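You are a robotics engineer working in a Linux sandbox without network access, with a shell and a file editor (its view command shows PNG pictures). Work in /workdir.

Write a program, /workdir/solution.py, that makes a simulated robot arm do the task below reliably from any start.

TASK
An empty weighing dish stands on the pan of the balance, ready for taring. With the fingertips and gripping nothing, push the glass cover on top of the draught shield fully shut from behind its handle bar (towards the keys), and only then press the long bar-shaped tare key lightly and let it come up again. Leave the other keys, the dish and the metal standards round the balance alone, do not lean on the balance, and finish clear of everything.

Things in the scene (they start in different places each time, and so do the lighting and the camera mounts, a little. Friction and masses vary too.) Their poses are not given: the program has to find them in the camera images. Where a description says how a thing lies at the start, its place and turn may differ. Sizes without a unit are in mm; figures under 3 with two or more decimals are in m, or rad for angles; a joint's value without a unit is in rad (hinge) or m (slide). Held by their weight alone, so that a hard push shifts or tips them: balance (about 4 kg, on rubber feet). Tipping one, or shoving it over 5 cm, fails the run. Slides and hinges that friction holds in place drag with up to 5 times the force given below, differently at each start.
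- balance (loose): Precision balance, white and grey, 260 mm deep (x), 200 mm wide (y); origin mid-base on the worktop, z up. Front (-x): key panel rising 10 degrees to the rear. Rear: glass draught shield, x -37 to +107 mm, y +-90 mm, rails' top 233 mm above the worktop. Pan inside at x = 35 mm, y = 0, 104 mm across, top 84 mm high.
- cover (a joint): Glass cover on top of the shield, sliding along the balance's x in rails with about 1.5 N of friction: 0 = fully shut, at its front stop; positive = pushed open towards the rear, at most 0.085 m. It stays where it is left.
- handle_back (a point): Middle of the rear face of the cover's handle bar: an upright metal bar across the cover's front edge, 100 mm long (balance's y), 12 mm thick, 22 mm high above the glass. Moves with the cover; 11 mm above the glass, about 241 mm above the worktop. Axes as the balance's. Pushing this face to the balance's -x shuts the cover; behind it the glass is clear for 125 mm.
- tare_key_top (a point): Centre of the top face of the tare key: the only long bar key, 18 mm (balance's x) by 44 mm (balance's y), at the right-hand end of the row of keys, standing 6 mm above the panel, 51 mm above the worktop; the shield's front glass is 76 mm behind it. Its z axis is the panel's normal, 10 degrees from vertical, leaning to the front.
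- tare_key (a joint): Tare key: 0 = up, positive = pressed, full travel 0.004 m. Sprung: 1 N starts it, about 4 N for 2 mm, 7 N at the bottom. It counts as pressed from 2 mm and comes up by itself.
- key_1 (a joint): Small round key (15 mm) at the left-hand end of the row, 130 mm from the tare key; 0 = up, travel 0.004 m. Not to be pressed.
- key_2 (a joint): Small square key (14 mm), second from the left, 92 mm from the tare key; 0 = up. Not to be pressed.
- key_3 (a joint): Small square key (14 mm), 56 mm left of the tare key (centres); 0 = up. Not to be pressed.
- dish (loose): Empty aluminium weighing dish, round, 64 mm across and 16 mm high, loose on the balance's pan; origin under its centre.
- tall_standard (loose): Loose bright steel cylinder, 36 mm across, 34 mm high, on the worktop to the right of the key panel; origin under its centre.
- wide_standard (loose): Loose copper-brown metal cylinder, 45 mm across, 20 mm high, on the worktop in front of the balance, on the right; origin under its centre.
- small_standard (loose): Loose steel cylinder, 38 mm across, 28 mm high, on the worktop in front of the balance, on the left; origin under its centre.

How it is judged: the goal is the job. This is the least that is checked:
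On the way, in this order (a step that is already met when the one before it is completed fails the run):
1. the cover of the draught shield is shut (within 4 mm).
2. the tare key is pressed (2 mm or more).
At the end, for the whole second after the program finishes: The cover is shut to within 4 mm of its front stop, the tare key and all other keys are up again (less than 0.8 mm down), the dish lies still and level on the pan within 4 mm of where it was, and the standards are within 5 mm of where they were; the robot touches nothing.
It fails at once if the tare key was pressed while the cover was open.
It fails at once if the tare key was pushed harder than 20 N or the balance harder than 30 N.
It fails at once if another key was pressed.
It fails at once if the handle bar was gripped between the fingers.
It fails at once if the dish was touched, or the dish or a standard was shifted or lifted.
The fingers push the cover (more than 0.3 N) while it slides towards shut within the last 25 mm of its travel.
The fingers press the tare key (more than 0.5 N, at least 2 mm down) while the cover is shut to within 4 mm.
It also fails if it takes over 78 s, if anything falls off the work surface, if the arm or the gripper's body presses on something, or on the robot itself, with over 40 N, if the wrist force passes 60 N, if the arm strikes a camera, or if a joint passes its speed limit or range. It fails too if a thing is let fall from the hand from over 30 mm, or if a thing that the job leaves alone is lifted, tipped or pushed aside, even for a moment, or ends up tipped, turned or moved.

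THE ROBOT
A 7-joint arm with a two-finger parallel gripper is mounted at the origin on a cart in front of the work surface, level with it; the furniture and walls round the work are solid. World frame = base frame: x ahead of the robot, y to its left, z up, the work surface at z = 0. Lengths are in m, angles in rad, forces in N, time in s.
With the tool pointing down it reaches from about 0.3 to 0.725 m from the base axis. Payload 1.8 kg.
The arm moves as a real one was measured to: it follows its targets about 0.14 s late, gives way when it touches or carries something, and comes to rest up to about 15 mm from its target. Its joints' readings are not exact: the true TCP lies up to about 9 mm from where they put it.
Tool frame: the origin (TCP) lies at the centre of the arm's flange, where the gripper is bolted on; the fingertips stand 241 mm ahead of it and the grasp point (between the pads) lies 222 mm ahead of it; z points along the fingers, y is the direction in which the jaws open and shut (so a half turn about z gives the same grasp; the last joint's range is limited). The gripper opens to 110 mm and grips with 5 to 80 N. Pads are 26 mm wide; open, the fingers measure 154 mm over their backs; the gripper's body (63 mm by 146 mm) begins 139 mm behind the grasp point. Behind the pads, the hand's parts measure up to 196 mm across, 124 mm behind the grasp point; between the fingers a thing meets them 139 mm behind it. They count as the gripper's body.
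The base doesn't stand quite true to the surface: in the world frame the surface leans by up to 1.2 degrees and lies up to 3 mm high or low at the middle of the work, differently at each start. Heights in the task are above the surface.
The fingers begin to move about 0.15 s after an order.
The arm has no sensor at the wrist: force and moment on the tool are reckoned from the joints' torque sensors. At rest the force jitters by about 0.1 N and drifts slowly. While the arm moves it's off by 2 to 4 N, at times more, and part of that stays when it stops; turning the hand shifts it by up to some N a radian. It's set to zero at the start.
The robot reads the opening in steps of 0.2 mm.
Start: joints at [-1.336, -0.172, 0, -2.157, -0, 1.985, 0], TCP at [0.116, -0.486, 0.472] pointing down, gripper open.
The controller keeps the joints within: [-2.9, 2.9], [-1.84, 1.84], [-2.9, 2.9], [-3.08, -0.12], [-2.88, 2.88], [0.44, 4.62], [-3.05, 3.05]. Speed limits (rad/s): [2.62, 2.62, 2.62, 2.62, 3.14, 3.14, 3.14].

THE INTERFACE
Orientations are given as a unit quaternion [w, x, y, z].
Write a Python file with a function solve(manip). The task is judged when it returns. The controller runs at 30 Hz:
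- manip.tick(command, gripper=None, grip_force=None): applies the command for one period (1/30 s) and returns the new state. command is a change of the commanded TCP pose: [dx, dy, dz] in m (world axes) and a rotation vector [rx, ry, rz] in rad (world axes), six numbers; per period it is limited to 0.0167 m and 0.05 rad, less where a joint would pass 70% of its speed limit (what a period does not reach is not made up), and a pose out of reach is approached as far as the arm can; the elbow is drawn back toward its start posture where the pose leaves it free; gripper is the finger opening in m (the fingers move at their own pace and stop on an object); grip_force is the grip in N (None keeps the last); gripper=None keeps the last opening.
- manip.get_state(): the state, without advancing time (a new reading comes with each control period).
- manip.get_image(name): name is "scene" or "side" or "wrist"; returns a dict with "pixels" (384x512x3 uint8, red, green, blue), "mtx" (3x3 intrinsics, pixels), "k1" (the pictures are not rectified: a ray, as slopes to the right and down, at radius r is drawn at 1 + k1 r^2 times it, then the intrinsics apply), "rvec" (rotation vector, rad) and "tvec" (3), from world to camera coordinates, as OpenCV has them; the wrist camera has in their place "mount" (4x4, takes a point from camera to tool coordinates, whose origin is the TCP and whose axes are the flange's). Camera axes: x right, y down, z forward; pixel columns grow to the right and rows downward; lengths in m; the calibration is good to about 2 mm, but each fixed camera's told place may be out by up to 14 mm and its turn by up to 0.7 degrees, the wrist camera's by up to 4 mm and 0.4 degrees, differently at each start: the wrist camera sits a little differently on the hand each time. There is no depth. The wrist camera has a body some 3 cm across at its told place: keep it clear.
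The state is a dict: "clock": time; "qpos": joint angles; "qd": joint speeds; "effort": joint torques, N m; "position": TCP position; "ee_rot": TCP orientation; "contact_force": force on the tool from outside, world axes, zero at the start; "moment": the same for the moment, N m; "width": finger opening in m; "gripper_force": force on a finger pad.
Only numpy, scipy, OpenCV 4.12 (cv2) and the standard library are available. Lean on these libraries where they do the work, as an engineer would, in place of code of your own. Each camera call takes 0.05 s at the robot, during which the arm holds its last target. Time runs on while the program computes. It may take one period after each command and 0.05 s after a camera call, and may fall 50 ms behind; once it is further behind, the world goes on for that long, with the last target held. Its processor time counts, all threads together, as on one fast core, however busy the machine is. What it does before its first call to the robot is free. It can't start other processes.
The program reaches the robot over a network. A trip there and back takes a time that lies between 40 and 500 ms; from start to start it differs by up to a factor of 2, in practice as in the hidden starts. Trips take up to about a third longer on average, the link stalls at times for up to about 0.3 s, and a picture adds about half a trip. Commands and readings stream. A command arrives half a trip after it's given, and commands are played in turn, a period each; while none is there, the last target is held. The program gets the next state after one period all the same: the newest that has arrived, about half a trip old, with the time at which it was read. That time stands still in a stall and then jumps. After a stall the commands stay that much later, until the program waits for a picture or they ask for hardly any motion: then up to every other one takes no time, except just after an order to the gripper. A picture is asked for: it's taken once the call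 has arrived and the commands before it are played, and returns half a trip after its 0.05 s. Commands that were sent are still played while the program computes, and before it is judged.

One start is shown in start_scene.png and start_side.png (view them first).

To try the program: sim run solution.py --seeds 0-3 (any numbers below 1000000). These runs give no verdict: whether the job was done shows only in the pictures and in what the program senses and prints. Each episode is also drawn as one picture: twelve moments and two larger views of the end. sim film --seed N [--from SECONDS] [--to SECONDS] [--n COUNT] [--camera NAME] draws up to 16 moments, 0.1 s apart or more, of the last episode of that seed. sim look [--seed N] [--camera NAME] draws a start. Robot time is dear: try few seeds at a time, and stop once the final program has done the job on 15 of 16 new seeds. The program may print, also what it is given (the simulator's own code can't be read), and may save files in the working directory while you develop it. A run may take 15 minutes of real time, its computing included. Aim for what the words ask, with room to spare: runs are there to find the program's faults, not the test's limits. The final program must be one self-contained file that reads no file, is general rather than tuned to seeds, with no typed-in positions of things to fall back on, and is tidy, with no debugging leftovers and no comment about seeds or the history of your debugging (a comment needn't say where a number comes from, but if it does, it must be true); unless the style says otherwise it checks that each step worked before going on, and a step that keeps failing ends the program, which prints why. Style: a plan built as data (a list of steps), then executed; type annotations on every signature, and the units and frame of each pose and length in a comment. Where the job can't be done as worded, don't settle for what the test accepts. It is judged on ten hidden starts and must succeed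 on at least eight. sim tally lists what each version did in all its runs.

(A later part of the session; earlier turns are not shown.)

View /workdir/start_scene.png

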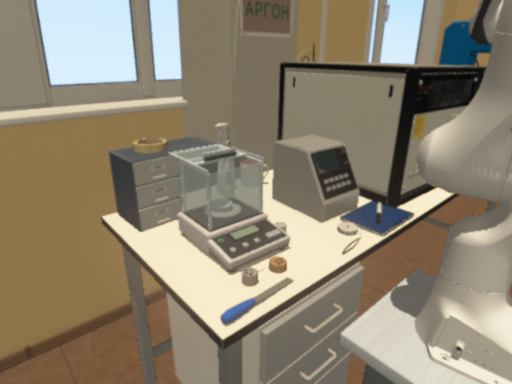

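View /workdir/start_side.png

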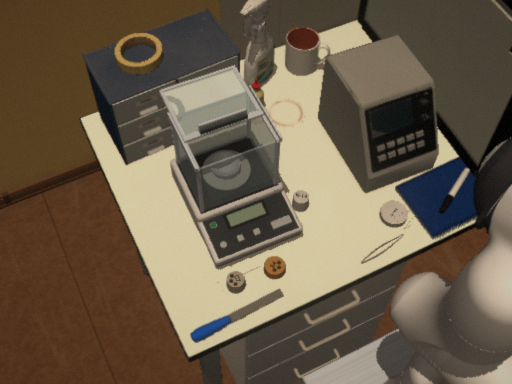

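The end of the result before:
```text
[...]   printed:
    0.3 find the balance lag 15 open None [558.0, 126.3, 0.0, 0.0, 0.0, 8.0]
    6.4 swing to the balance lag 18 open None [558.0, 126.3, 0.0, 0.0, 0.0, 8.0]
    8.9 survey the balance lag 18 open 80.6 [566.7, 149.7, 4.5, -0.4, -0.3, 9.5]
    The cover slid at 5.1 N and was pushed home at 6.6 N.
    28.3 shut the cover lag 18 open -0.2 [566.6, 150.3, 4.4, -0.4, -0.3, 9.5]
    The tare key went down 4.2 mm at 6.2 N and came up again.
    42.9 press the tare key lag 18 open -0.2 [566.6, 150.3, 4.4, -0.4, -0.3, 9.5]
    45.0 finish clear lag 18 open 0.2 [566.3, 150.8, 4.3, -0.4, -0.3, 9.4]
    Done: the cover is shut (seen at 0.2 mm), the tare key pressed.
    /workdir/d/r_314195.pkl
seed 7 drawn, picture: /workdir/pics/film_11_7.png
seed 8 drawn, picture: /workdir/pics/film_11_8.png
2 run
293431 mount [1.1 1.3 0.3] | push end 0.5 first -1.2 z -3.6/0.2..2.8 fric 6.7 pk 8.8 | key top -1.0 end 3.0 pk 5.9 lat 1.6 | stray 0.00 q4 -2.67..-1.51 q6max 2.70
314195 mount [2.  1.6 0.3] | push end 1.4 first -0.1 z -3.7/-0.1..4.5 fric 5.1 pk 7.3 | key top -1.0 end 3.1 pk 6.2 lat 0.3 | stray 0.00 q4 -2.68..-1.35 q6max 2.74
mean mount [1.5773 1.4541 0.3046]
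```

```bash
cd /workdir; sim run solution.py --seeds 100-103
```

```text
seed 100: ran (42.83 s, 0.18 s of it while the program computed)
  peaks (forces smoothed over 0.04 s; joint_speed as a share of its limit): {'wrist_N': 6.48, 'joint_speed': 0.39}
  printed:
    The cover slid at 1.8 N and was pushed home at 3.3 N.
    The tare key went down 4.0 mm at 6.2 N and came up again.
    Done: the cover is shut (seen at -0.2 mm), the tare key pressed.
seed 101: ran (41.33 s, 0.21 s of it while the program computed)
  peaks (forces smoothed over 0.04 s; joint_speed as a share of its limit): {'wrist_N': 6.68, 'joint_speed': 0.37}
  printed:
    The cover slid at 3.4 N and was pushed home at 4.9 N.
    The tare key went down 4.1 mm at 6.2 N and came up again.
    Done: the cover is shut (seen at -0.2 mm), the tare key pressed.
seed 102: ran (42.2 s, 0.21 s of it while the program computed)
  peaks (forces smoothed over 0.04 s; joint_speed as a share of its limit): {'wrist_N': 7.41, 'joint_speed': 0.38}
  printed:
    The cover slid at 4.8 N and was pushed home at 6.3 N.
    The tare key went down 4.0 mm at 6.1 N and came up again.
    Done: the cover is shut (seen at 0.2 mm), the tare key pressed.
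seed 103: ran (40.68 s, 0.2 s of it while the program computed)
  peaks (forces smoothed over 0.04 s; joint_speed as a share of its limit): {'wrist_N': 7.36, 'joint_speed': 0.39}
  printed:
    The cover slid at 4.5 N and was pushed home at 6.1 N.
    The tare key went down 4.0 mm at 6.0 N and came up again.
    Done: the cover is shut (seen at 0.2 mm), the tare key pressed.
seed 100 drawn, picture: /workdir/pics/film_15_100.png
seed 101 drawn, picture: /workdir/pics/film_15_101.png
seed 102 drawn, picture: /workdir/pics/film_15_102.png
seed 103 drawn, picture: /workdir/pics/film_15_103.png
4 run
```

```bash
cd /workdir; sim run solution.py --seeds 104-109; sim film --seed 103 --from 25 --to 38 --n 8 --camera side
```

View /workdir/pics/film_15_100.png

```text
seed 104: ran (40.62 s, 0.19 s of it while the program computed)
  peaks (forces smoothed over 0.04 s; joint_speed as a share of its limit): {'wrist_N': 6.22, 'joint_speed': 0.38}
  printed:
    The cover slid at 2.8 N and was pushed home at 4.3 N.
    The tare key went down 3.9 mm at 6.0 N and came up again.
    Done: the cover is shut (seen at -0.2 mm), the tare key pressed.
seed 105: ran (42.0 s, 0.2 s of it while the program computed)
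  peaks (forces smoothed over 0.04 s; joint_speed as a share of its limit): {'wrist_N': 6.47, 'joint_speed': 0.43}
  printed:
    The cover slid at 2.4 N and was pushed home at 3.9 N.
    The tare key went down 4.1 mm at 6.1 N and came up again.
    Done: the cover is shut (seen at 0.2 mm), the tare key pressed.
seed 106: ran (44.66 s, 0.23 s of it while the program computed)
  peaks (forces smoothed over 0.04 s; joint_speed as a share of its limit): {'wrist_N': 6.39, 'joint_speed': 0.4}
  printed:
    The cover slid at 2.0 N and was pushed home at 3.5 N.
    The tare key went down 4.0 mm at 6.0 N and came up again.
    Done: the cover is shut (seen at -0.6 mm), the tare key pressed.
seed 107: ran (41.15 s, 0.2 s of it while the program computed)
  peaks (forces smoothed over 0.04 s; joint_speed as a share of its limit): {'wrist_N': 6.14, 'joint_speed': 0.37}
  printed:
    The cover slid at 2.8 N and was pushed home at 4.4 N.
    The tare key went down 3.9 mm at 5.8 N and came up again.
    Done: the cover is shut (seen at 0.2 mm), the tare key pressed.
seed 108: ran (42.78 s, 0.22 s of it while the program computed)
  peaks (forces smoothed over 0.04 s; joint_speed as a share of its limit): {'wrist_N': 9.22, 'joint_speed': 0.34}
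  printed:
    The cover slid at 6.3 N and was pushed home at 7.8 N.
    The tare key went down 4.1 mm at 6.2 N and came up again.
    Done: the cover is shut (seen at 0.2 mm), the tare key pressed.
seed 109: ran (42.19 s, 0.21 s of it while the program computed)
  peaks (forces smoothed over 0.04 s; joint_speed as a share of its limit): {'wrist_N': 8.12, 'joint_speed': 0.4}
  printed:
    The cover slid at 5.2 N and was pushed home at 6.7 N.
    The tare key went down 4.1 mm at 6.3 N and came up again.
    Done: the cover is shut (seen at -0.2 mm), the tare key pressed.
seed 104 drawn, picture: /workdir/pics/film_21_104.png
seed 105 drawn, picture: /workdir/pics/film_21_105.png
seed 106 drawn, picture: /workdir/pics/film_21_106.png
seed 107 drawn, picture: /workdir/pics/film_21_107.png
seed 108 drawn, picture: /workdir/pics/film_21_108.png
seed 109 drawn, picture: /workdir/pics/film_21_109.png
6 run
picture: /workdir/pics/part_0_103.png
```

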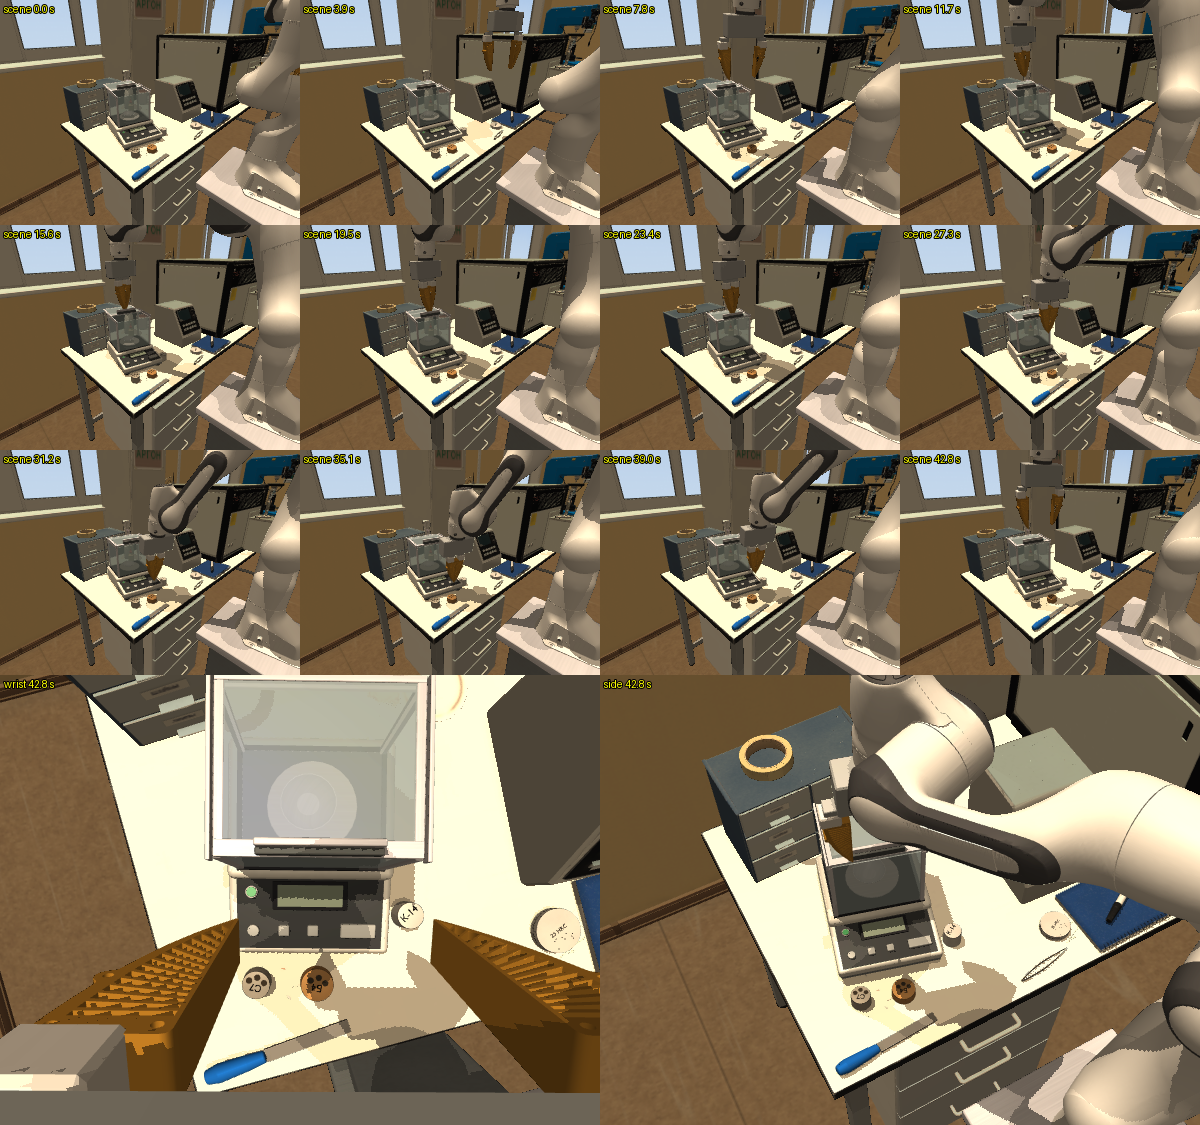

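```bash
cd /workdir; sim run solution.py --seeds 110-115; sim tally; python3 -c "
import cv2,glob,numpy as np
a=[cv2.resize(cv2.imread(glob.glob(f'pics/film_*_{s}.png')[0])[675:1040,150:480],None,fx=1,fy=1) for s in range(100,116)]
cv2.imwrite('m.png',np.vstack([np.hstack(a[i:i+4]) for i in range(0,16,4)]))"
```

View /workdir/m.png

View /workdir/pics/part_0_103.png

```bash
cd /workdir; sed -n '1,85p;350,700p' solution.py
```

```text
seed 110: ran (41.52 s, 0.23 s of it while the program computed)
  peaks (forces smoothed over 0.04 s; joint_speed as a share of its limit): {'wrist_N': 7.14, 'joint_speed': 0.38}
  printed:
    The cover slid at 2.7 N and was pushed home at 4.3 N.
    The tare key went down 4.2 mm at 6.3 N and came up again.
    Done: the cover is shut (seen at 0.2 mm), the tare key pressed.
seed 111: ran (13.15 s, 0.33 s of it while the program computed)
  peaks (forces smoothed over 0.04 s; joint_speed as a share of its limit): {'wrist_N': 1.16, 'joint_speed': 0.22}
  printed:
    survey the balance, try 1 of 3: the cover's handle is not to be seen (0.26)
    survey the balance, try 2 of 3: the cover's handle is not to be seen (0.19)
    survey the balance, try 3 of 3: the cover's handle is not to be seen (0.26)
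    Stopped: could not survey the balance.
seed 112: ran (40.68 s, 0.22 s of it while the program computed)
  peaks (forces smoothed over 0.04 s; joint_speed as a share of its limit): {'wrist_N': 6.52, 'joint_speed': 0.37}
  printed:
    The cover slid at 3.9 N and was pushed home at 5.5 N.
    The tare key went down 3.9 mm at 6.0 N and came up again.
    Done: the cover is shut (seen at -0.2 mm), the tare key pressed.
seed 113: ran (38.65 s, 0.22 s of it while the program computed)
  peaks (forces smoothed over 0.04 s; joint_speed as a share of its limit): {'wrist_N': 6.37, 'joint_speed': 0.39}
  printed:
    The cover slid at 2.2 N and was pushed home at 3.7 N.
    The tare key went down 3.9 mm at 6.0 N and came up again.
    Done: the cover is shut (seen at -0.2 mm), the tare key pressed.
seed 114: ran (41.41 s, 0.2 s of it while the program computed)
  peaks (forces smoothed over 0.04 s; joint_speed as a share of its limit): {'wrist_N': 7.23, 'joint_speed': 0.4}
  printed:
    The cover slid at 4.6 N and was pushed home at 6.1 N.
    The tare key went down 4.0 mm at 6.1 N and came up again.
    Done: the cover is shut (seen at -0.2 mm), the tare key pressed.
seed 115: ran (42.03 s, 0.2 s of it while the program computed)
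  peaks (forces smoothed over 0.04 s; joint_speed as a share of its limit): {'wrist_N': 9.42, 'joint_speed': 0.39}
  printed:
    The cover slid at 6.3 N and was pushed home at 7.9 N.
    The tare key went down 4.2 mm at 6.2 N and came up again.
    Done: the cover is shut (seen at -0.2 mm), the tare key pressed.
seed 110 drawn, picture: /workdir/pics/film_27_110.png
seed 111 drawn, picture: /workdir/pics/film_27_111.png
seed 112 drawn, picture: /workdir/pics/film_27_112.png
seed 113 drawn, picture: /workdir/pics/film_27_113.png
seed 114 drawn, picture: /workdir/pics/film_27_114.png
seed 115 drawn, picture: /workdir/pics/film_27_115.png
6 run
version 1, p0.py: 1 runs, on seeds 1; peak wrist force 0 N, highest fall 0 mm, largest shift of a thing to be left alone 0 mm
version 2, p1.py: 1 runs, on seeds 1; peak wrist force 1 N, highest fall 0 mm, largest shift of a thing to be left alone 0 mm
version 3, dev.py: 1 runs, on seeds 1; peak wrist force 8 N, highest fall 0 mm, largest shift of a thing to be left alone 0 mm
version 4, dev.py: 1 runs, on seeds 2; peak wrist force 10 N, highest fall 0 mm, largest shift of a thing to be left alone 0 mm
version 5, dev.py: 4 runs, on seeds 3-6; peak wrist force 10 N, highest fall 0 mm, largest shift of a thing to be left alone 0 mm
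version 6, dev.py: 1 runs, on seeds 7; peak wrist force 10 N, highest fall 0 mm, largest shift of a thing to be left alone 0 mm
version 7, dev.py: 2 runs, on seeds 7-8; peak wrist force 10 N, highest fall 0 mm, largest shift of a thing to be left alone 0 mm
version 8, solution.py as it stands: 16 runs, on seeds 100-115; peak wrist force 9 N, highest fall 0 mm, largest shift of a thing to be left alone 0 mm
```

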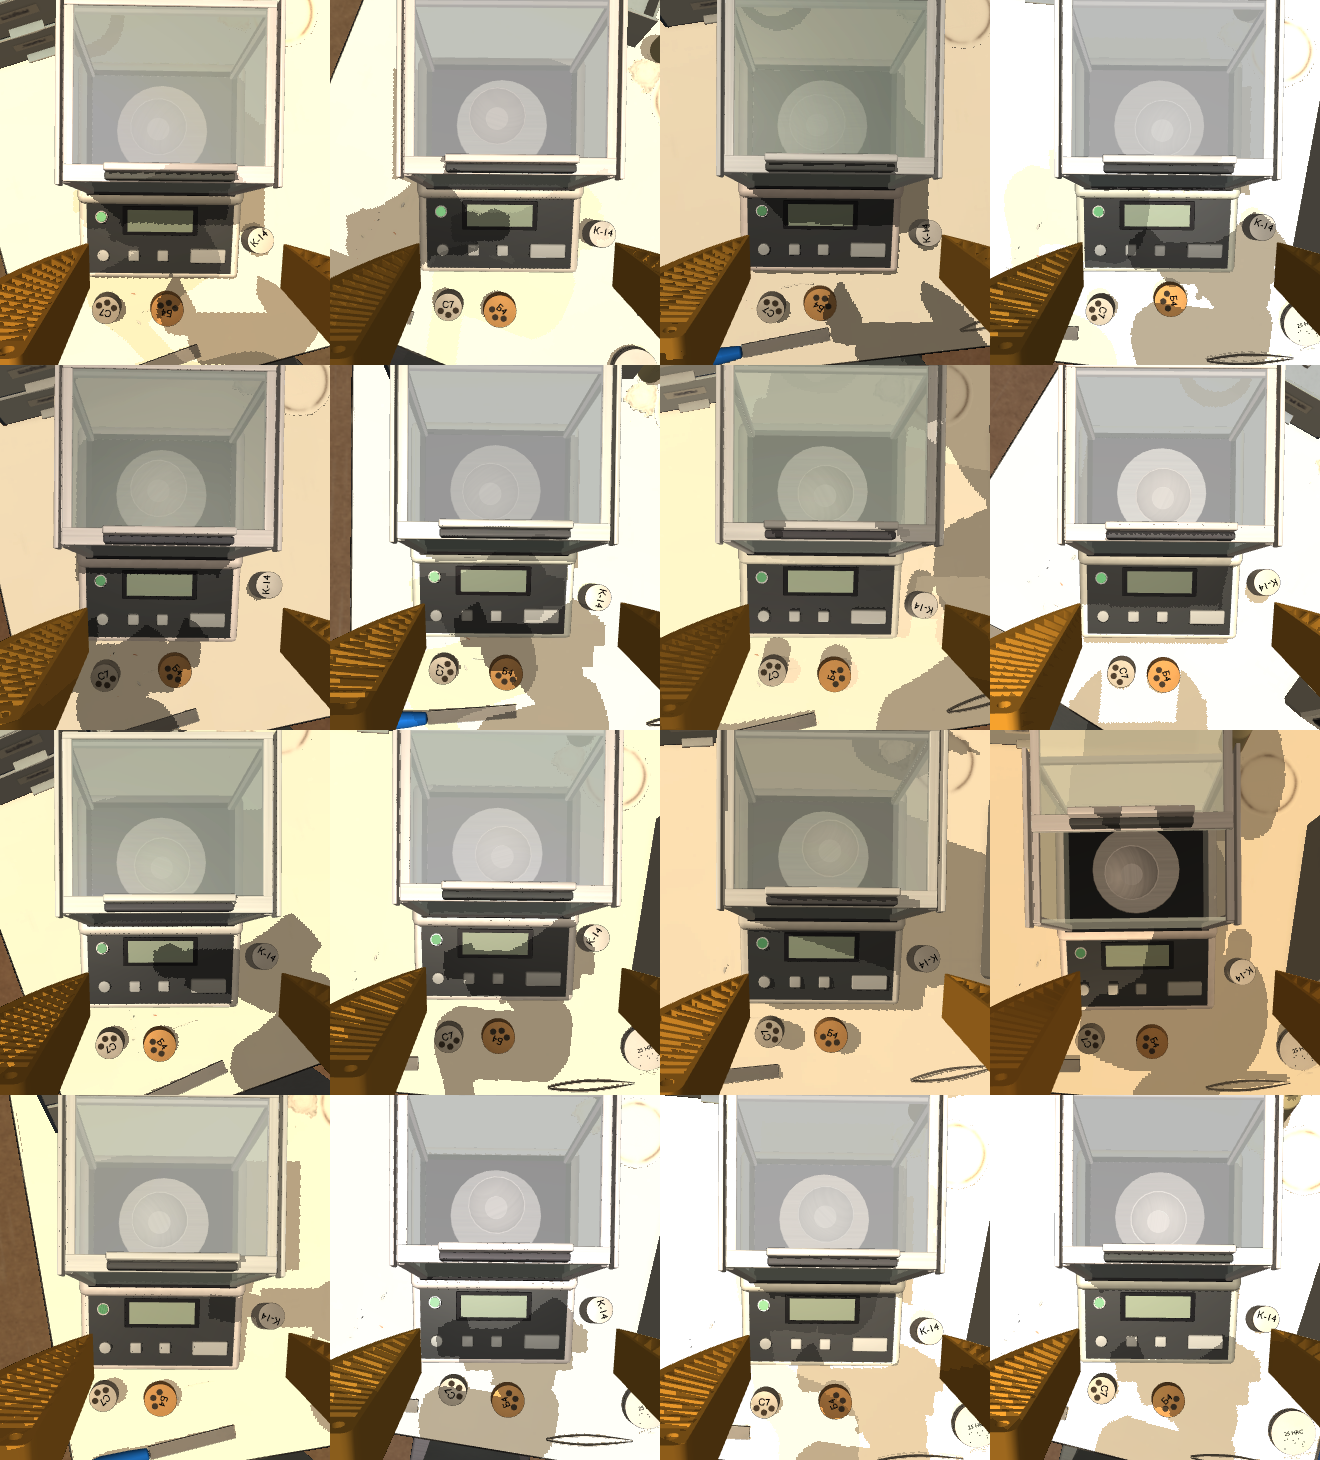

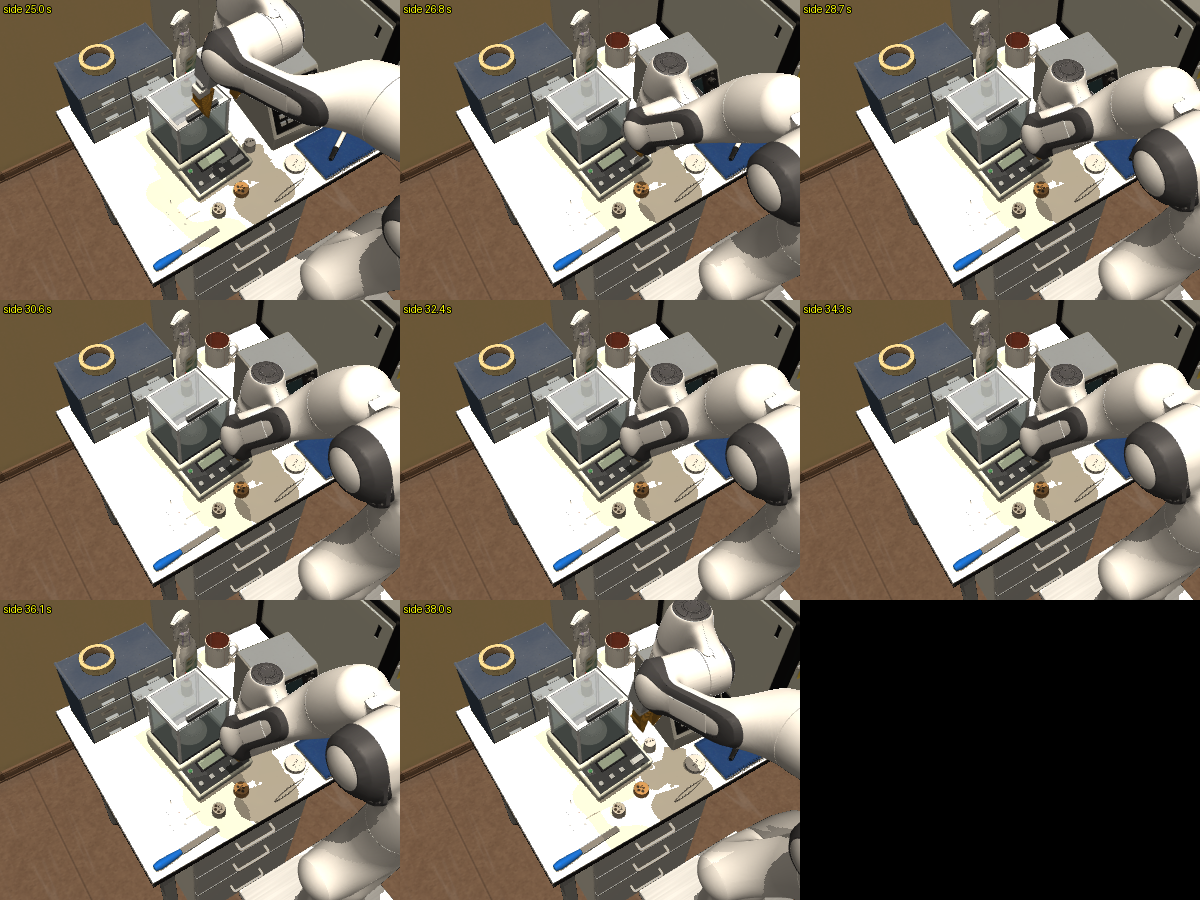

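```text
"""Shut the cover of a balance's draught shield, then press its tare key.

The side camera finds the key panel roughly. The wrist camera, its place corrected on
the fingertips, fits an edge model of the balance and measures the cover's opening.
Both contacts are made with the shut fingertips and are ended by force.

Units are m, rad, N and s unless a comment says otherwise. Frames:
  world    the robot's base: x ahead, y left, z up
  tool     origin at the flange, z along the fingers, y along the jaws' travel
  balance  origin mid-base on the worktop, x to the rear, y left, z up
  camera   x right, y down, z forward
A pose "a from b" is a 4x4 matrix that takes points from frame b to frame a.
"""
from __future__ import annotations

from dataclasses import dataclass
from operator import itemgetter
from typing import Any, Callable

import cv2
import numpy as np
from scipy.ndimage import map_coordinates
from scipy.optimize import least_squares
from scipy.spatial.transform import Rotation

Array = np.ndarray
X, Y, Z = np.eye(3)

# ---- Robot ------------------------------------------------------------------------
PERIOD = 1 / 30                  # s
TIME_LIMIT = 78.0                # s
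TIP = 0.241 * Z                  # m, tool frame: middle of the fingertips' edge
FINGER_HALF_WIDTH = 0.013        # m, along tool x
FINGER_TAPER = 0.70              # m of tool y per m of tool z, on a finger's back
OPEN, SHUT = 0.110, 0.0          # m, finger openings
TRAVEL_SPEED = 0.16              # m/s, mean speed of a free move
TURN_SPEED = 0.55                # rad/s, mean speed of a free turn
SERVO_GAIN = 3.0                 # 1/s
SERVO_CREEP = 0.006              # m/s, speed limit of a correction at its goal ...
SERVO_TAPER = 0.8                # 1/s ... and its rise with distance: the link's delay varies
CONTACT_SLACK = 0.002            # m of sideways error that is left alone in contact
MAX_LEAD = 0.055                 # m that the command may run ahead of the soft arm
SWING_RADIUS = 0.37              # m from the base axis: keeps the hand off the furniture
SWING_HEIGHT = 0.34              # m, world z of the fingertips in the swing

# ---- Balance (m, balance frame) -----------------------------------------------------
PANEL_SLOPE = np.radians(10)
PANEL_UP = np.array([np.cos(PANEL_SLOPE), 0, np.sin(PANEL_SLOPE)])   # unit vectors
PANEL_NORMAL = np.cross(PANEL_UP, Y)
KEY_ROW = np.array([-0.113, 0, 0.051])      # level with the keys' tops, at y = 0
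TARE_KEY = KEY_ROW - 0.060 * Y              # centre of the key's top face
PANEL_CENTRE = np.array([-0.098, 0, 0.048])
PANEL_HALF_SIZE = np.array([0.042, 0.094])  # x and y of the area that is searched for
MAP_CELL = 0.002                            # per pixel of a top-down remap
COVER_FRONT = -0.037                        # x of the shut cover's front edge
HANDLE_BACK = COVER_FRONT + 0.012           # x of the shut cover's handle, rear face
GLASS_TOP = 0.230                           # z
HANDLE_TOP = 0.252                          # z
COVER_TRAVEL = 0.085
# Outlines on the panel: (from, to) up the slope from the key row, (from, to) in y,
# and height above the keys' tops.
FASCIA = (-0.0243, 0.062, -0.0903, 0.0903, -0.006)
DISPLAY = (0.0297, 0.0569, -0.040, 0.040, -0.0023)
KEYS = [(-0.009, 0.009, -0.082, -0.038, 0.0), (-0.007, 0.007, -0.011, 0.003, 0.0),
        (-0.007, 0.007, 0.025, 0.039, 0.0), (-0.007, 0.007, 0.063, 0.077, 0.0)]

# ---- The job (fingertip places in m, balance frame) ---------------------------------
LOOKOUT = np.array([-0.096, 0, 0.325])      # above everything; panel and cover in view
LOOKOUT_SHIFT = np.array([0.006, -0.015, 0.008])    # added at each retry, for another view
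PUSH_HEIGHT = GLASS_TOP + 0.010
HOVER_HEIGHT = HANDLE_TOP + 0.028
PUSH_TWIST = np.radians(20)      # about z: one finger leads, so the bar is never between the two
HANDLE_GAP = 0.016               # m between finger and handle on the way down
SHUT_TOLERANCE = 0.0025          # m, largest measured opening that counts as shut
SEATING_FORCE = 1.5              # N above the cover's sliding friction
PUSH_FORCE_LIMIT = 10.5          # N; much more at this height would rock the balance
KEY_GAP = 0.010                  # m above the key where the press begins
PRESS_FORCE = 5.3                # N; the key counts from 4 N and bottoms at 7 N
PRESS_TRAVEL = 0.0026            # m that the fingertips must sink in with the key
TOUCH_FORCE = 0.3                # N on the fingers that means contact
BUMP_FORCE = 15.0                # N of change in the arm's force that ends any slow move


class StepFailed(Exception):
    """A step did not reach its aim; the message says why."""
def refit_balance(view: View, known: Array) -> Array:
    """The pose world from balance, from an earlier one whose lean is kept."""
    spread = np.array([0.005, 0.005, 0.005, 1e-4, 1e-4, 0.02])       # m and rad, balance frame
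    pose, _ = fit_edges(view, PANEL, known, PANEL_CENTRE, spread, (5, 2.5))
    pose, share = fit_edges(view, np.vstack([PANEL, PAN, RAILS]), pose, PANEL_CENTRE, spread, (2,))
    require(share > 0.6, f"the balance is not where it was ({share:.2f} of its edges fit)")
    return pose


def measure_opening(view: View, balance: Array) -> float:
    """The cover's opening (m); balance is the pose world from balance."""
    openings = np.arange(-0.005, COVER_TRAVEL + 0.005, 0.0004)
    models = np.repeat(COVER[None], len(openings), axis=0)
    models[:, :, 0, 0] += openings[:, None]
    scores = view.support(models.reshape(-1, 3, 3), balance).reshape(len(openings), -1).mean(axis=1)
    require(scores.max() > 0.45, f"the cover's handle is not to be seen ({scores.max():.2f})")
    return float(openings[scores.argmax()])


# ==== Arm ============================================================================

class Arm:
    """Moves the fingertips. Places are of the tips' middle, in m, in the world frame."""

    def __init__(self, manip: Any) -> None:
        self.manip = manip
        self.state = manip.get_state()
        self.fresh = True                        # the last period brought a new reading
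        self.aim, self.rotation = self.tip, self.tool_rotation     # as commanded
        self.aims, self.tips, self.forces = [self.aim], [self.tip], [np.zeros(3)]
        self.lag = 15                            # periods from a command to its reading

    @property
    def tool_rotation(self) -> Rotation:
        return Rotation.from_quat(self.state["ee_rot"], scalar_first=True)

    @property
    def tool(self) -> Array:
        """Measured pose world from tool."""
        return make_pose(self.tool_rotation, self.state["position"])

    @property
    def tip(self) -> Array:
        """Measured place of the tips."""
        return transform(self.tool, TIP)

    @property
    def force(self) -> Array:
        """The arm's estimate of the force on the tool (N, world axes), smoothed."""
        return np.mean(self.forces[-6:], axis=0)

    @property
    def touch(self) -> float:
        """Contact force (N) on both fingers together; the reading is that of one pad."""
        return 2 * self.state["gripper_force"]

    def send(self, aim: Array, rotation: Rotation, gripper: float | None = None) -> None:
        """Command a place and an orientation (and an opening, m) for one period."""
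        shift = aim - rotation.apply(TIP) - (self.aim - self.rotation.apply(TIP))
        turn = (rotation * self.rotation.inv()).as_rotvec()
        state = self.manip.tick(np.r_[shift, turn], gripper=gripper)
        self.fresh = state["clock"] > self.state["clock"]
        self.state, self.aim, self.rotation = state, aim, rotation
        self.aims.append(aim)
        self.tips.append(self.tip)
        self.forces.append(np.asarray(state["contact_force"]))

    def hold(self, periods: int) -> None:
        for _ in range(periods):
            self.send(self.aim, self.rotation)

    def set_fingers(self, width: float) -> None:
        """Order an opening (m) without waiting for it."""
        self.send(self.aim, self.rotation, width)

    def follow(self, path: Callable[[float], tuple[Array, Rotation]], duration: float) -> None:
        """Run smoothly through path(0..1), a place and an orientation, in duration (s)."""
        for share in np.linspace(0, 1, max(int(duration / PERIOD), 12) + 1)[1:]:
            self.send(*path(share * share * (3 - 2 * share)))

    def move(self, place: Array, rotation: Rotation, speed: float = TRAVEL_SPEED) -> None:
        """Go straight to a place and an orientation at a mean speed (m/s)."""
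        start, first = self.aim, self.rotation
        turn = (rotation * first.inv()).as_rotvec()

        def line(share: float) -> tuple[Array, Rotation]:
            return start + share * (place - start), Rotation.from_rotvec(share * turn) * first

        self.follow(line, max(np.linalg.norm(place - start) / speed,
                              np.linalg.norm(turn) / TURN_SPEED))

    def measure_lag(self) -> None:
        """Set the lag to the delay that best maps the commands so far on the readings."""
        aims, tips = np.diff(self.aims, axis=0), np.diff(self.tips, axis=0)
        lags = range(4, 36)
        self.lag = lags[np.argmax([np.sum(aims[:-lag] * tips[lag:]) for lag in lags])]

    @property
    def expected(self) -> Array:
        """Where the tips will be once the commands still on their way have acted."""
        return self.tip + self.aim - self.aims[-self.lag]

    def servo(self, error: Array, feed: Array | float = 0.0) -> None:
        """One period that works off error (m) and adds feed (m/s); waits if the link stalls."""
        velocity = feed + error * min(
            SERVO_GAIN, SERVO_TAPER + SERVO_CREEP / (np.linalg.norm(error) + 1e-9))
        self.send(self.aim + PERIOD * velocity * self.fresh, self.rotation)

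    def settle(self, place: Array, tolerance: Array | float) -> None:
        """Servo the measured tips to within tolerance (m, per world axis) of place."""
        self.hold(self.lag // 2)
        unloaded = self.force
        for _ in range(int(6.0 / PERIOD)):
            self.servo(place - self.expected)
            require(self.touch < TOUCH_FORCE and np.linalg.norm(self.force - unloaded) < BUMP_FORCE,
                    "the hand met something")
            if np.all(np.abs(np.array(self.tips[-5:]) - place) < tolerance):
                return
        raise StepFailed(f"the fingertips stay {np.round((self.tip - place) * 1e3, 1)} mm off")

    def advance(self, point: Array, direction: Array, speed: float) -> None:
        """One period at speed (m/s) along the line through point, servoing across it.

        In contact friction holds the tips, so a small error is left rather than fought.
        """
        error = point - self.expected
        error -= direction * (error @ direction)
        if self.touch > TOUCH_FORCE:
            error -= np.clip(error, -CONTACT_SLACK, CONTACT_SLACK)
        self.servo(error, speed * direction)

    def come_to_rest(self) -> None:
        """Wait until the tips move less than 0.5 mm in 0.2 s, for 2 s at most."""
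        self.hold(self.lag)
        for _ in range(int(2.0 / PERIOD)):
            self.hold(1)
            if self.fresh and np.ptp(self.tips[-6:], axis=0).max() < 0.0005:
                return

    def picture(self, name: str) -> dict[str, Any]:
        image = self.manip.get_image(name)
        self.state = self.manip.get_state()
        return image


# ==== The job ========================================================================

@dataclass
class Job:
    """The arm and what has been measured so far."""
    arm: Arm
    balance: Array | None = None     # pose world from balance
    mount: Array | None = None       # pose tool from wrist camera
    opening: float | None = None     # m, the cover's opening as last seen
    seated: bool = False             # the fingers have felt the cover at its stop
    retry: int = 0                   # failed tries of the current step

    def place(self, point: Array) -> Array:
        """A point (m) of the balance frame in the world frame."""
        return transform(self.balance, point)

    def direction(self, vector: Array) -> Array:
        """A direction of the balance frame in world axes."""
        return self.balance[:3, :3] @ vector

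    def hand(self, twist: float = 0.0, lean: float = 0.0) -> Rotation:
        """World orientation of a hand turned from the balance's x and leaning to its front (rad)."""
        return Rotation.from_matrix(self.balance[:3, :3]) * pointing_down(twist, lean)

    def look(self) -> dict[str, Any]:
        """Go to the lookout and take a wrist picture between the open fingers."""
        self.arm.set_fingers(OPEN)
        self.arm.move(self.place(LOOKOUT + self.retry * LOOKOUT_SHIFT), self.hand(lean=PANEL_SLOPE))
        self.arm.come_to_rest()
        return self.arm.picture("wrist")

    def inspect(self) -> None:
        """Measure the balance's place and the cover's opening afresh."""
        self.opening = None
        view = View(self.look(), self.arm.tool @ self.mount)
        self.balance = refit_balance(view, self.balance)
        self.opening = measure_opening(view, self.balance)

    def shut_fingers_at(self, point: Array, rotation: Rotation) -> None:
        """Shut the fingers on the way to point (m, balance frame), and check they are empty."""
        self.arm.set_fingers(SHUT)
        self.arm.move(self.place(point), rotation)
        self.arm.settle(self.place(point), 0.006)
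        for _ in range(int(2.0 / PERIOD)):
            if self.arm.state["width"] < 0.002:
                return
            self.arm.hold(1)
        raise StepFailed("the fingers do not shut")


def find_balance(job: Job) -> None:
    """Search the side picture, over 0.8 m square (world frame) round the arm's mid-reach."""
    image = job.arm.picture("side")
    camera = np.linalg.inv(make_pose(Rotation.from_rotvec(image["rvec"]), image["tvec"]))
    job.balance, score = find_panel(View(image, camera), 0.5 * X[:2], 0.40,
                                    np.radians(np.arange(-60, 61, 4)))
    require(score > 0.6, f"no key panel in the side picture (best match {score:.2f})")


def swing_to_balance(job: Job) -> None:
    """Draw the hand in and up, and swing it round the base to face the balance."""
    arm = job.arm
    first, last = (np.arctan2(p[1], p[0]) for p in (arm.aim, job.place(LOOKOUT)))

    def arc(share: float) -> tuple[Array, Rotation]:
        bearing = first + share * (last - first)
        place = SWING_RADIUS * (np.cos(bearing) * X + np.sin(bearing) * Y) + SWING_HEIGHT * Z
        return place, pointing_down(bearing)

    arm.move(*arc(0), speed=0.12)
    arm.follow(arc, abs(last - first) / TURN_SPEED)
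    arm.come_to_rest()
    arm.measure_lag()
    require(np.linalg.norm(arm.tip - arm.aim) < 0.03, "the arm did not follow the swing")


def survey(job: Job) -> None:
    """Correct the wrist camera's place, then measure the balance and its cover."""
    image = job.look()
    job.mount = correct_mount(image, job.arm.state["width"])
    view = View(image, job.arm.tool @ job.mount)
    job.balance = fit_balance(view, job.balance)
    job.opening = measure_opening(view, job.balance)


def push_to_stop(arm: Arm, stop: Array, forward: Array) -> bool:
    """Push along forward (world unit vector); True if the cover seats near stop (m, world)."""
    unloaded = arm.force
    friction = 0.0                               # N, felt on the last stretch before the stop
    while True:
        left = (stop - arm.tip) @ forward        # m still to go
        if 0.004 < left < 0.020:
            friction = max(friction, arm.touch)
        enough = friction + SEATING_FORCE if friction > TOUCH_FORCE else PUSH_FORCE_LIMIT
        if arm.touch > min(enough, PUSH_FORCE_LIMIT):
            print(f"The cover slid at {friction:.1f} N and was pushed home at {arm.touch:.1f} N.")
            return abs(left) < 0.006
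        if (left < -0.006 or (arm.aim - arm.tip) @ forward > MAX_LEAD
                or np.linalg.norm(arm.force - unloaded) > BUMP_FORCE):
            return False
        # Slowly up to the handle, as the hand sags while the joints reverse, and to the stop.
        fastest = 0.022 if arm.touch > TOUCH_FORCE else 0.009                    # m/s
        arm.advance(stop, forward, np.clip(1.2 * (stop - arm.expected) @ forward, 0.006, fastest))


def push_cover(job: Job) -> None:
    """Lower the fingertips behind the handle, push it to its stop, and lift them off."""
    arm = job.arm
    stop = np.array([HANDLE_BACK + FINGER_HALF_WIDTH, 0, PUSH_HEIGHT])       # m, balance frame
    behind = stop + (job.opening + HANDLE_GAP) * X                    # m, balance frame
    job.opening = None
    job.shut_fingers_at(np.r_[behind[:2], HOVER_HEIGHT], job.hand(twist=PUSH_TWIST))
    try:
        arm.settle(job.place(behind), np.array([0.006, 0.006, 0.002]))
        job.seated = push_to_stop(arm, job.place(stop), job.direction(-X))
    finally:                                     # back off, then up (m, balance axes)
        arm.move(arm.tip + job.direction(0.012 * X + 0.005 * Z), arm.rotation, speed=0.05)
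        arm.move(arm.aim + job.direction(0.055 * Z), arm.rotation, speed=0.10)


def shut_cover(job: Job) -> None:
    """Push the cover until it is both felt and seen to be shut."""
    if job.opening is None:
        job.inspect()
    if job.opening >= SHUT_TOLERANCE or not job.seated:
        push_cover(job)
        job.inspect()
    require(job.opening < SHUT_TOLERANCE, f"the cover is {job.opening * 1e3:.1f} mm open")
    require(job.seated, "the cover's stop was not felt")


def press_key(arm: Arm, key: Array, inward: Array) -> None:
    """Press along inward (world unit vector) on a key's top (m, world), then ease off."""
    def depth() -> float:
        """How far (m) the tips are below the key's top as it was seen."""
        return (arm.tip - key) @ inward

    def press_until(force: float) -> None:
        """Go in slowly until the fingers feel force (N)."""
        while arm.touch < force:
            require(depth() < 0.010, "the fingertips did not meet the key")
            require((arm.aim - arm.tip) @ inward < MAX_LEAD
                    and np.linalg.norm(arm.force - unloaded) < BUMP_FORCE, "the press is blocked")
            arm.advance(key, inward, 0.004)

    unloaded = arm.force
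    press_until(TOUCH_FORCE)
    top = depth()
    press_until(PRESS_FORCE)
    arm.hold(arm.lag)
    travel, force = depth() - top, arm.touch
    require(travel > PRESS_TRAVEL, f"the key gave only {travel * 1e3:.1f} mm at {force:.1f} N")

    while arm.touch > TOUCH_FORCE:
        require((arm.tip - arm.aim) @ inward < MAX_LEAD, "the fingertips do not come off the key")
        arm.advance(key, inward, -0.012)
    require(depth() < top + 0.001, "the key did not follow the fingertips up")
    print(f"The tare key went down {travel * 1e3:.1f} mm at {force:.1f} N and came up again.")


def press_tare(job: Job) -> None:
    """Come down along the panel's normal, work the key, and go back the same way."""
    arm = job.arm
    outward = job.direction(PANEL_NORMAL)
    try:
        job.shut_fingers_at(TARE_KEY + 0.040 * PANEL_NORMAL, job.hand(lean=PANEL_SLOPE))
        arm.settle(job.place(TARE_KEY + KEY_GAP * PANEL_NORMAL), 0.003)
        press_key(arm, job.place(TARE_KEY), -outward)
    finally:                                     # out along the panel's normal (m)
        arm.move(arm.aim + 0.04 * outward, arm.rotation, speed=0.08)
        arm.move(job.place(TARE_KEY + 0.20 * PANEL_NORMAL), arm.rotation)


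def finish_clear(job: Job) -> None:
    """End at the lookout, and see that the cover is still shut."""
    job.inspect()
    require(job.opening < SHUT_TOLERANCE, f"the cover is {job.opening * 1e3:.1f} mm open")


@dataclass(frozen=True)
class Step:
    name: str
    action: Callable[[Job], None]    # checks its own result, and raises StepFailed
    tries: int
    duration: float                  # s that a try may need


PLAN = [
    Step("find the balance", find_balance, 3, 2.0),
    Step("swing to the balance", swing_to_balance, 1, 7.0),
    Step("survey the balance", survey, 3, 5.0),
    Step("shut the cover", shut_cover, 3, 20.0),
    Step("press the tare key", press_tare, 2, 15.0),
    Step("finish clear", finish_clear, 2, 4.0),
]


def run_step(step: Step, job: Job) -> bool:
    """Try a step until it works, or its tries or the time are used up."""
    for retry in range(step.tries):
        job.retry = retry
        if job.arm.state["clock"] + step.duration > TIME_LIMIT:
            print(f"{step.name}: too little time is left")
            return False
        try:
            step.action(job)
```

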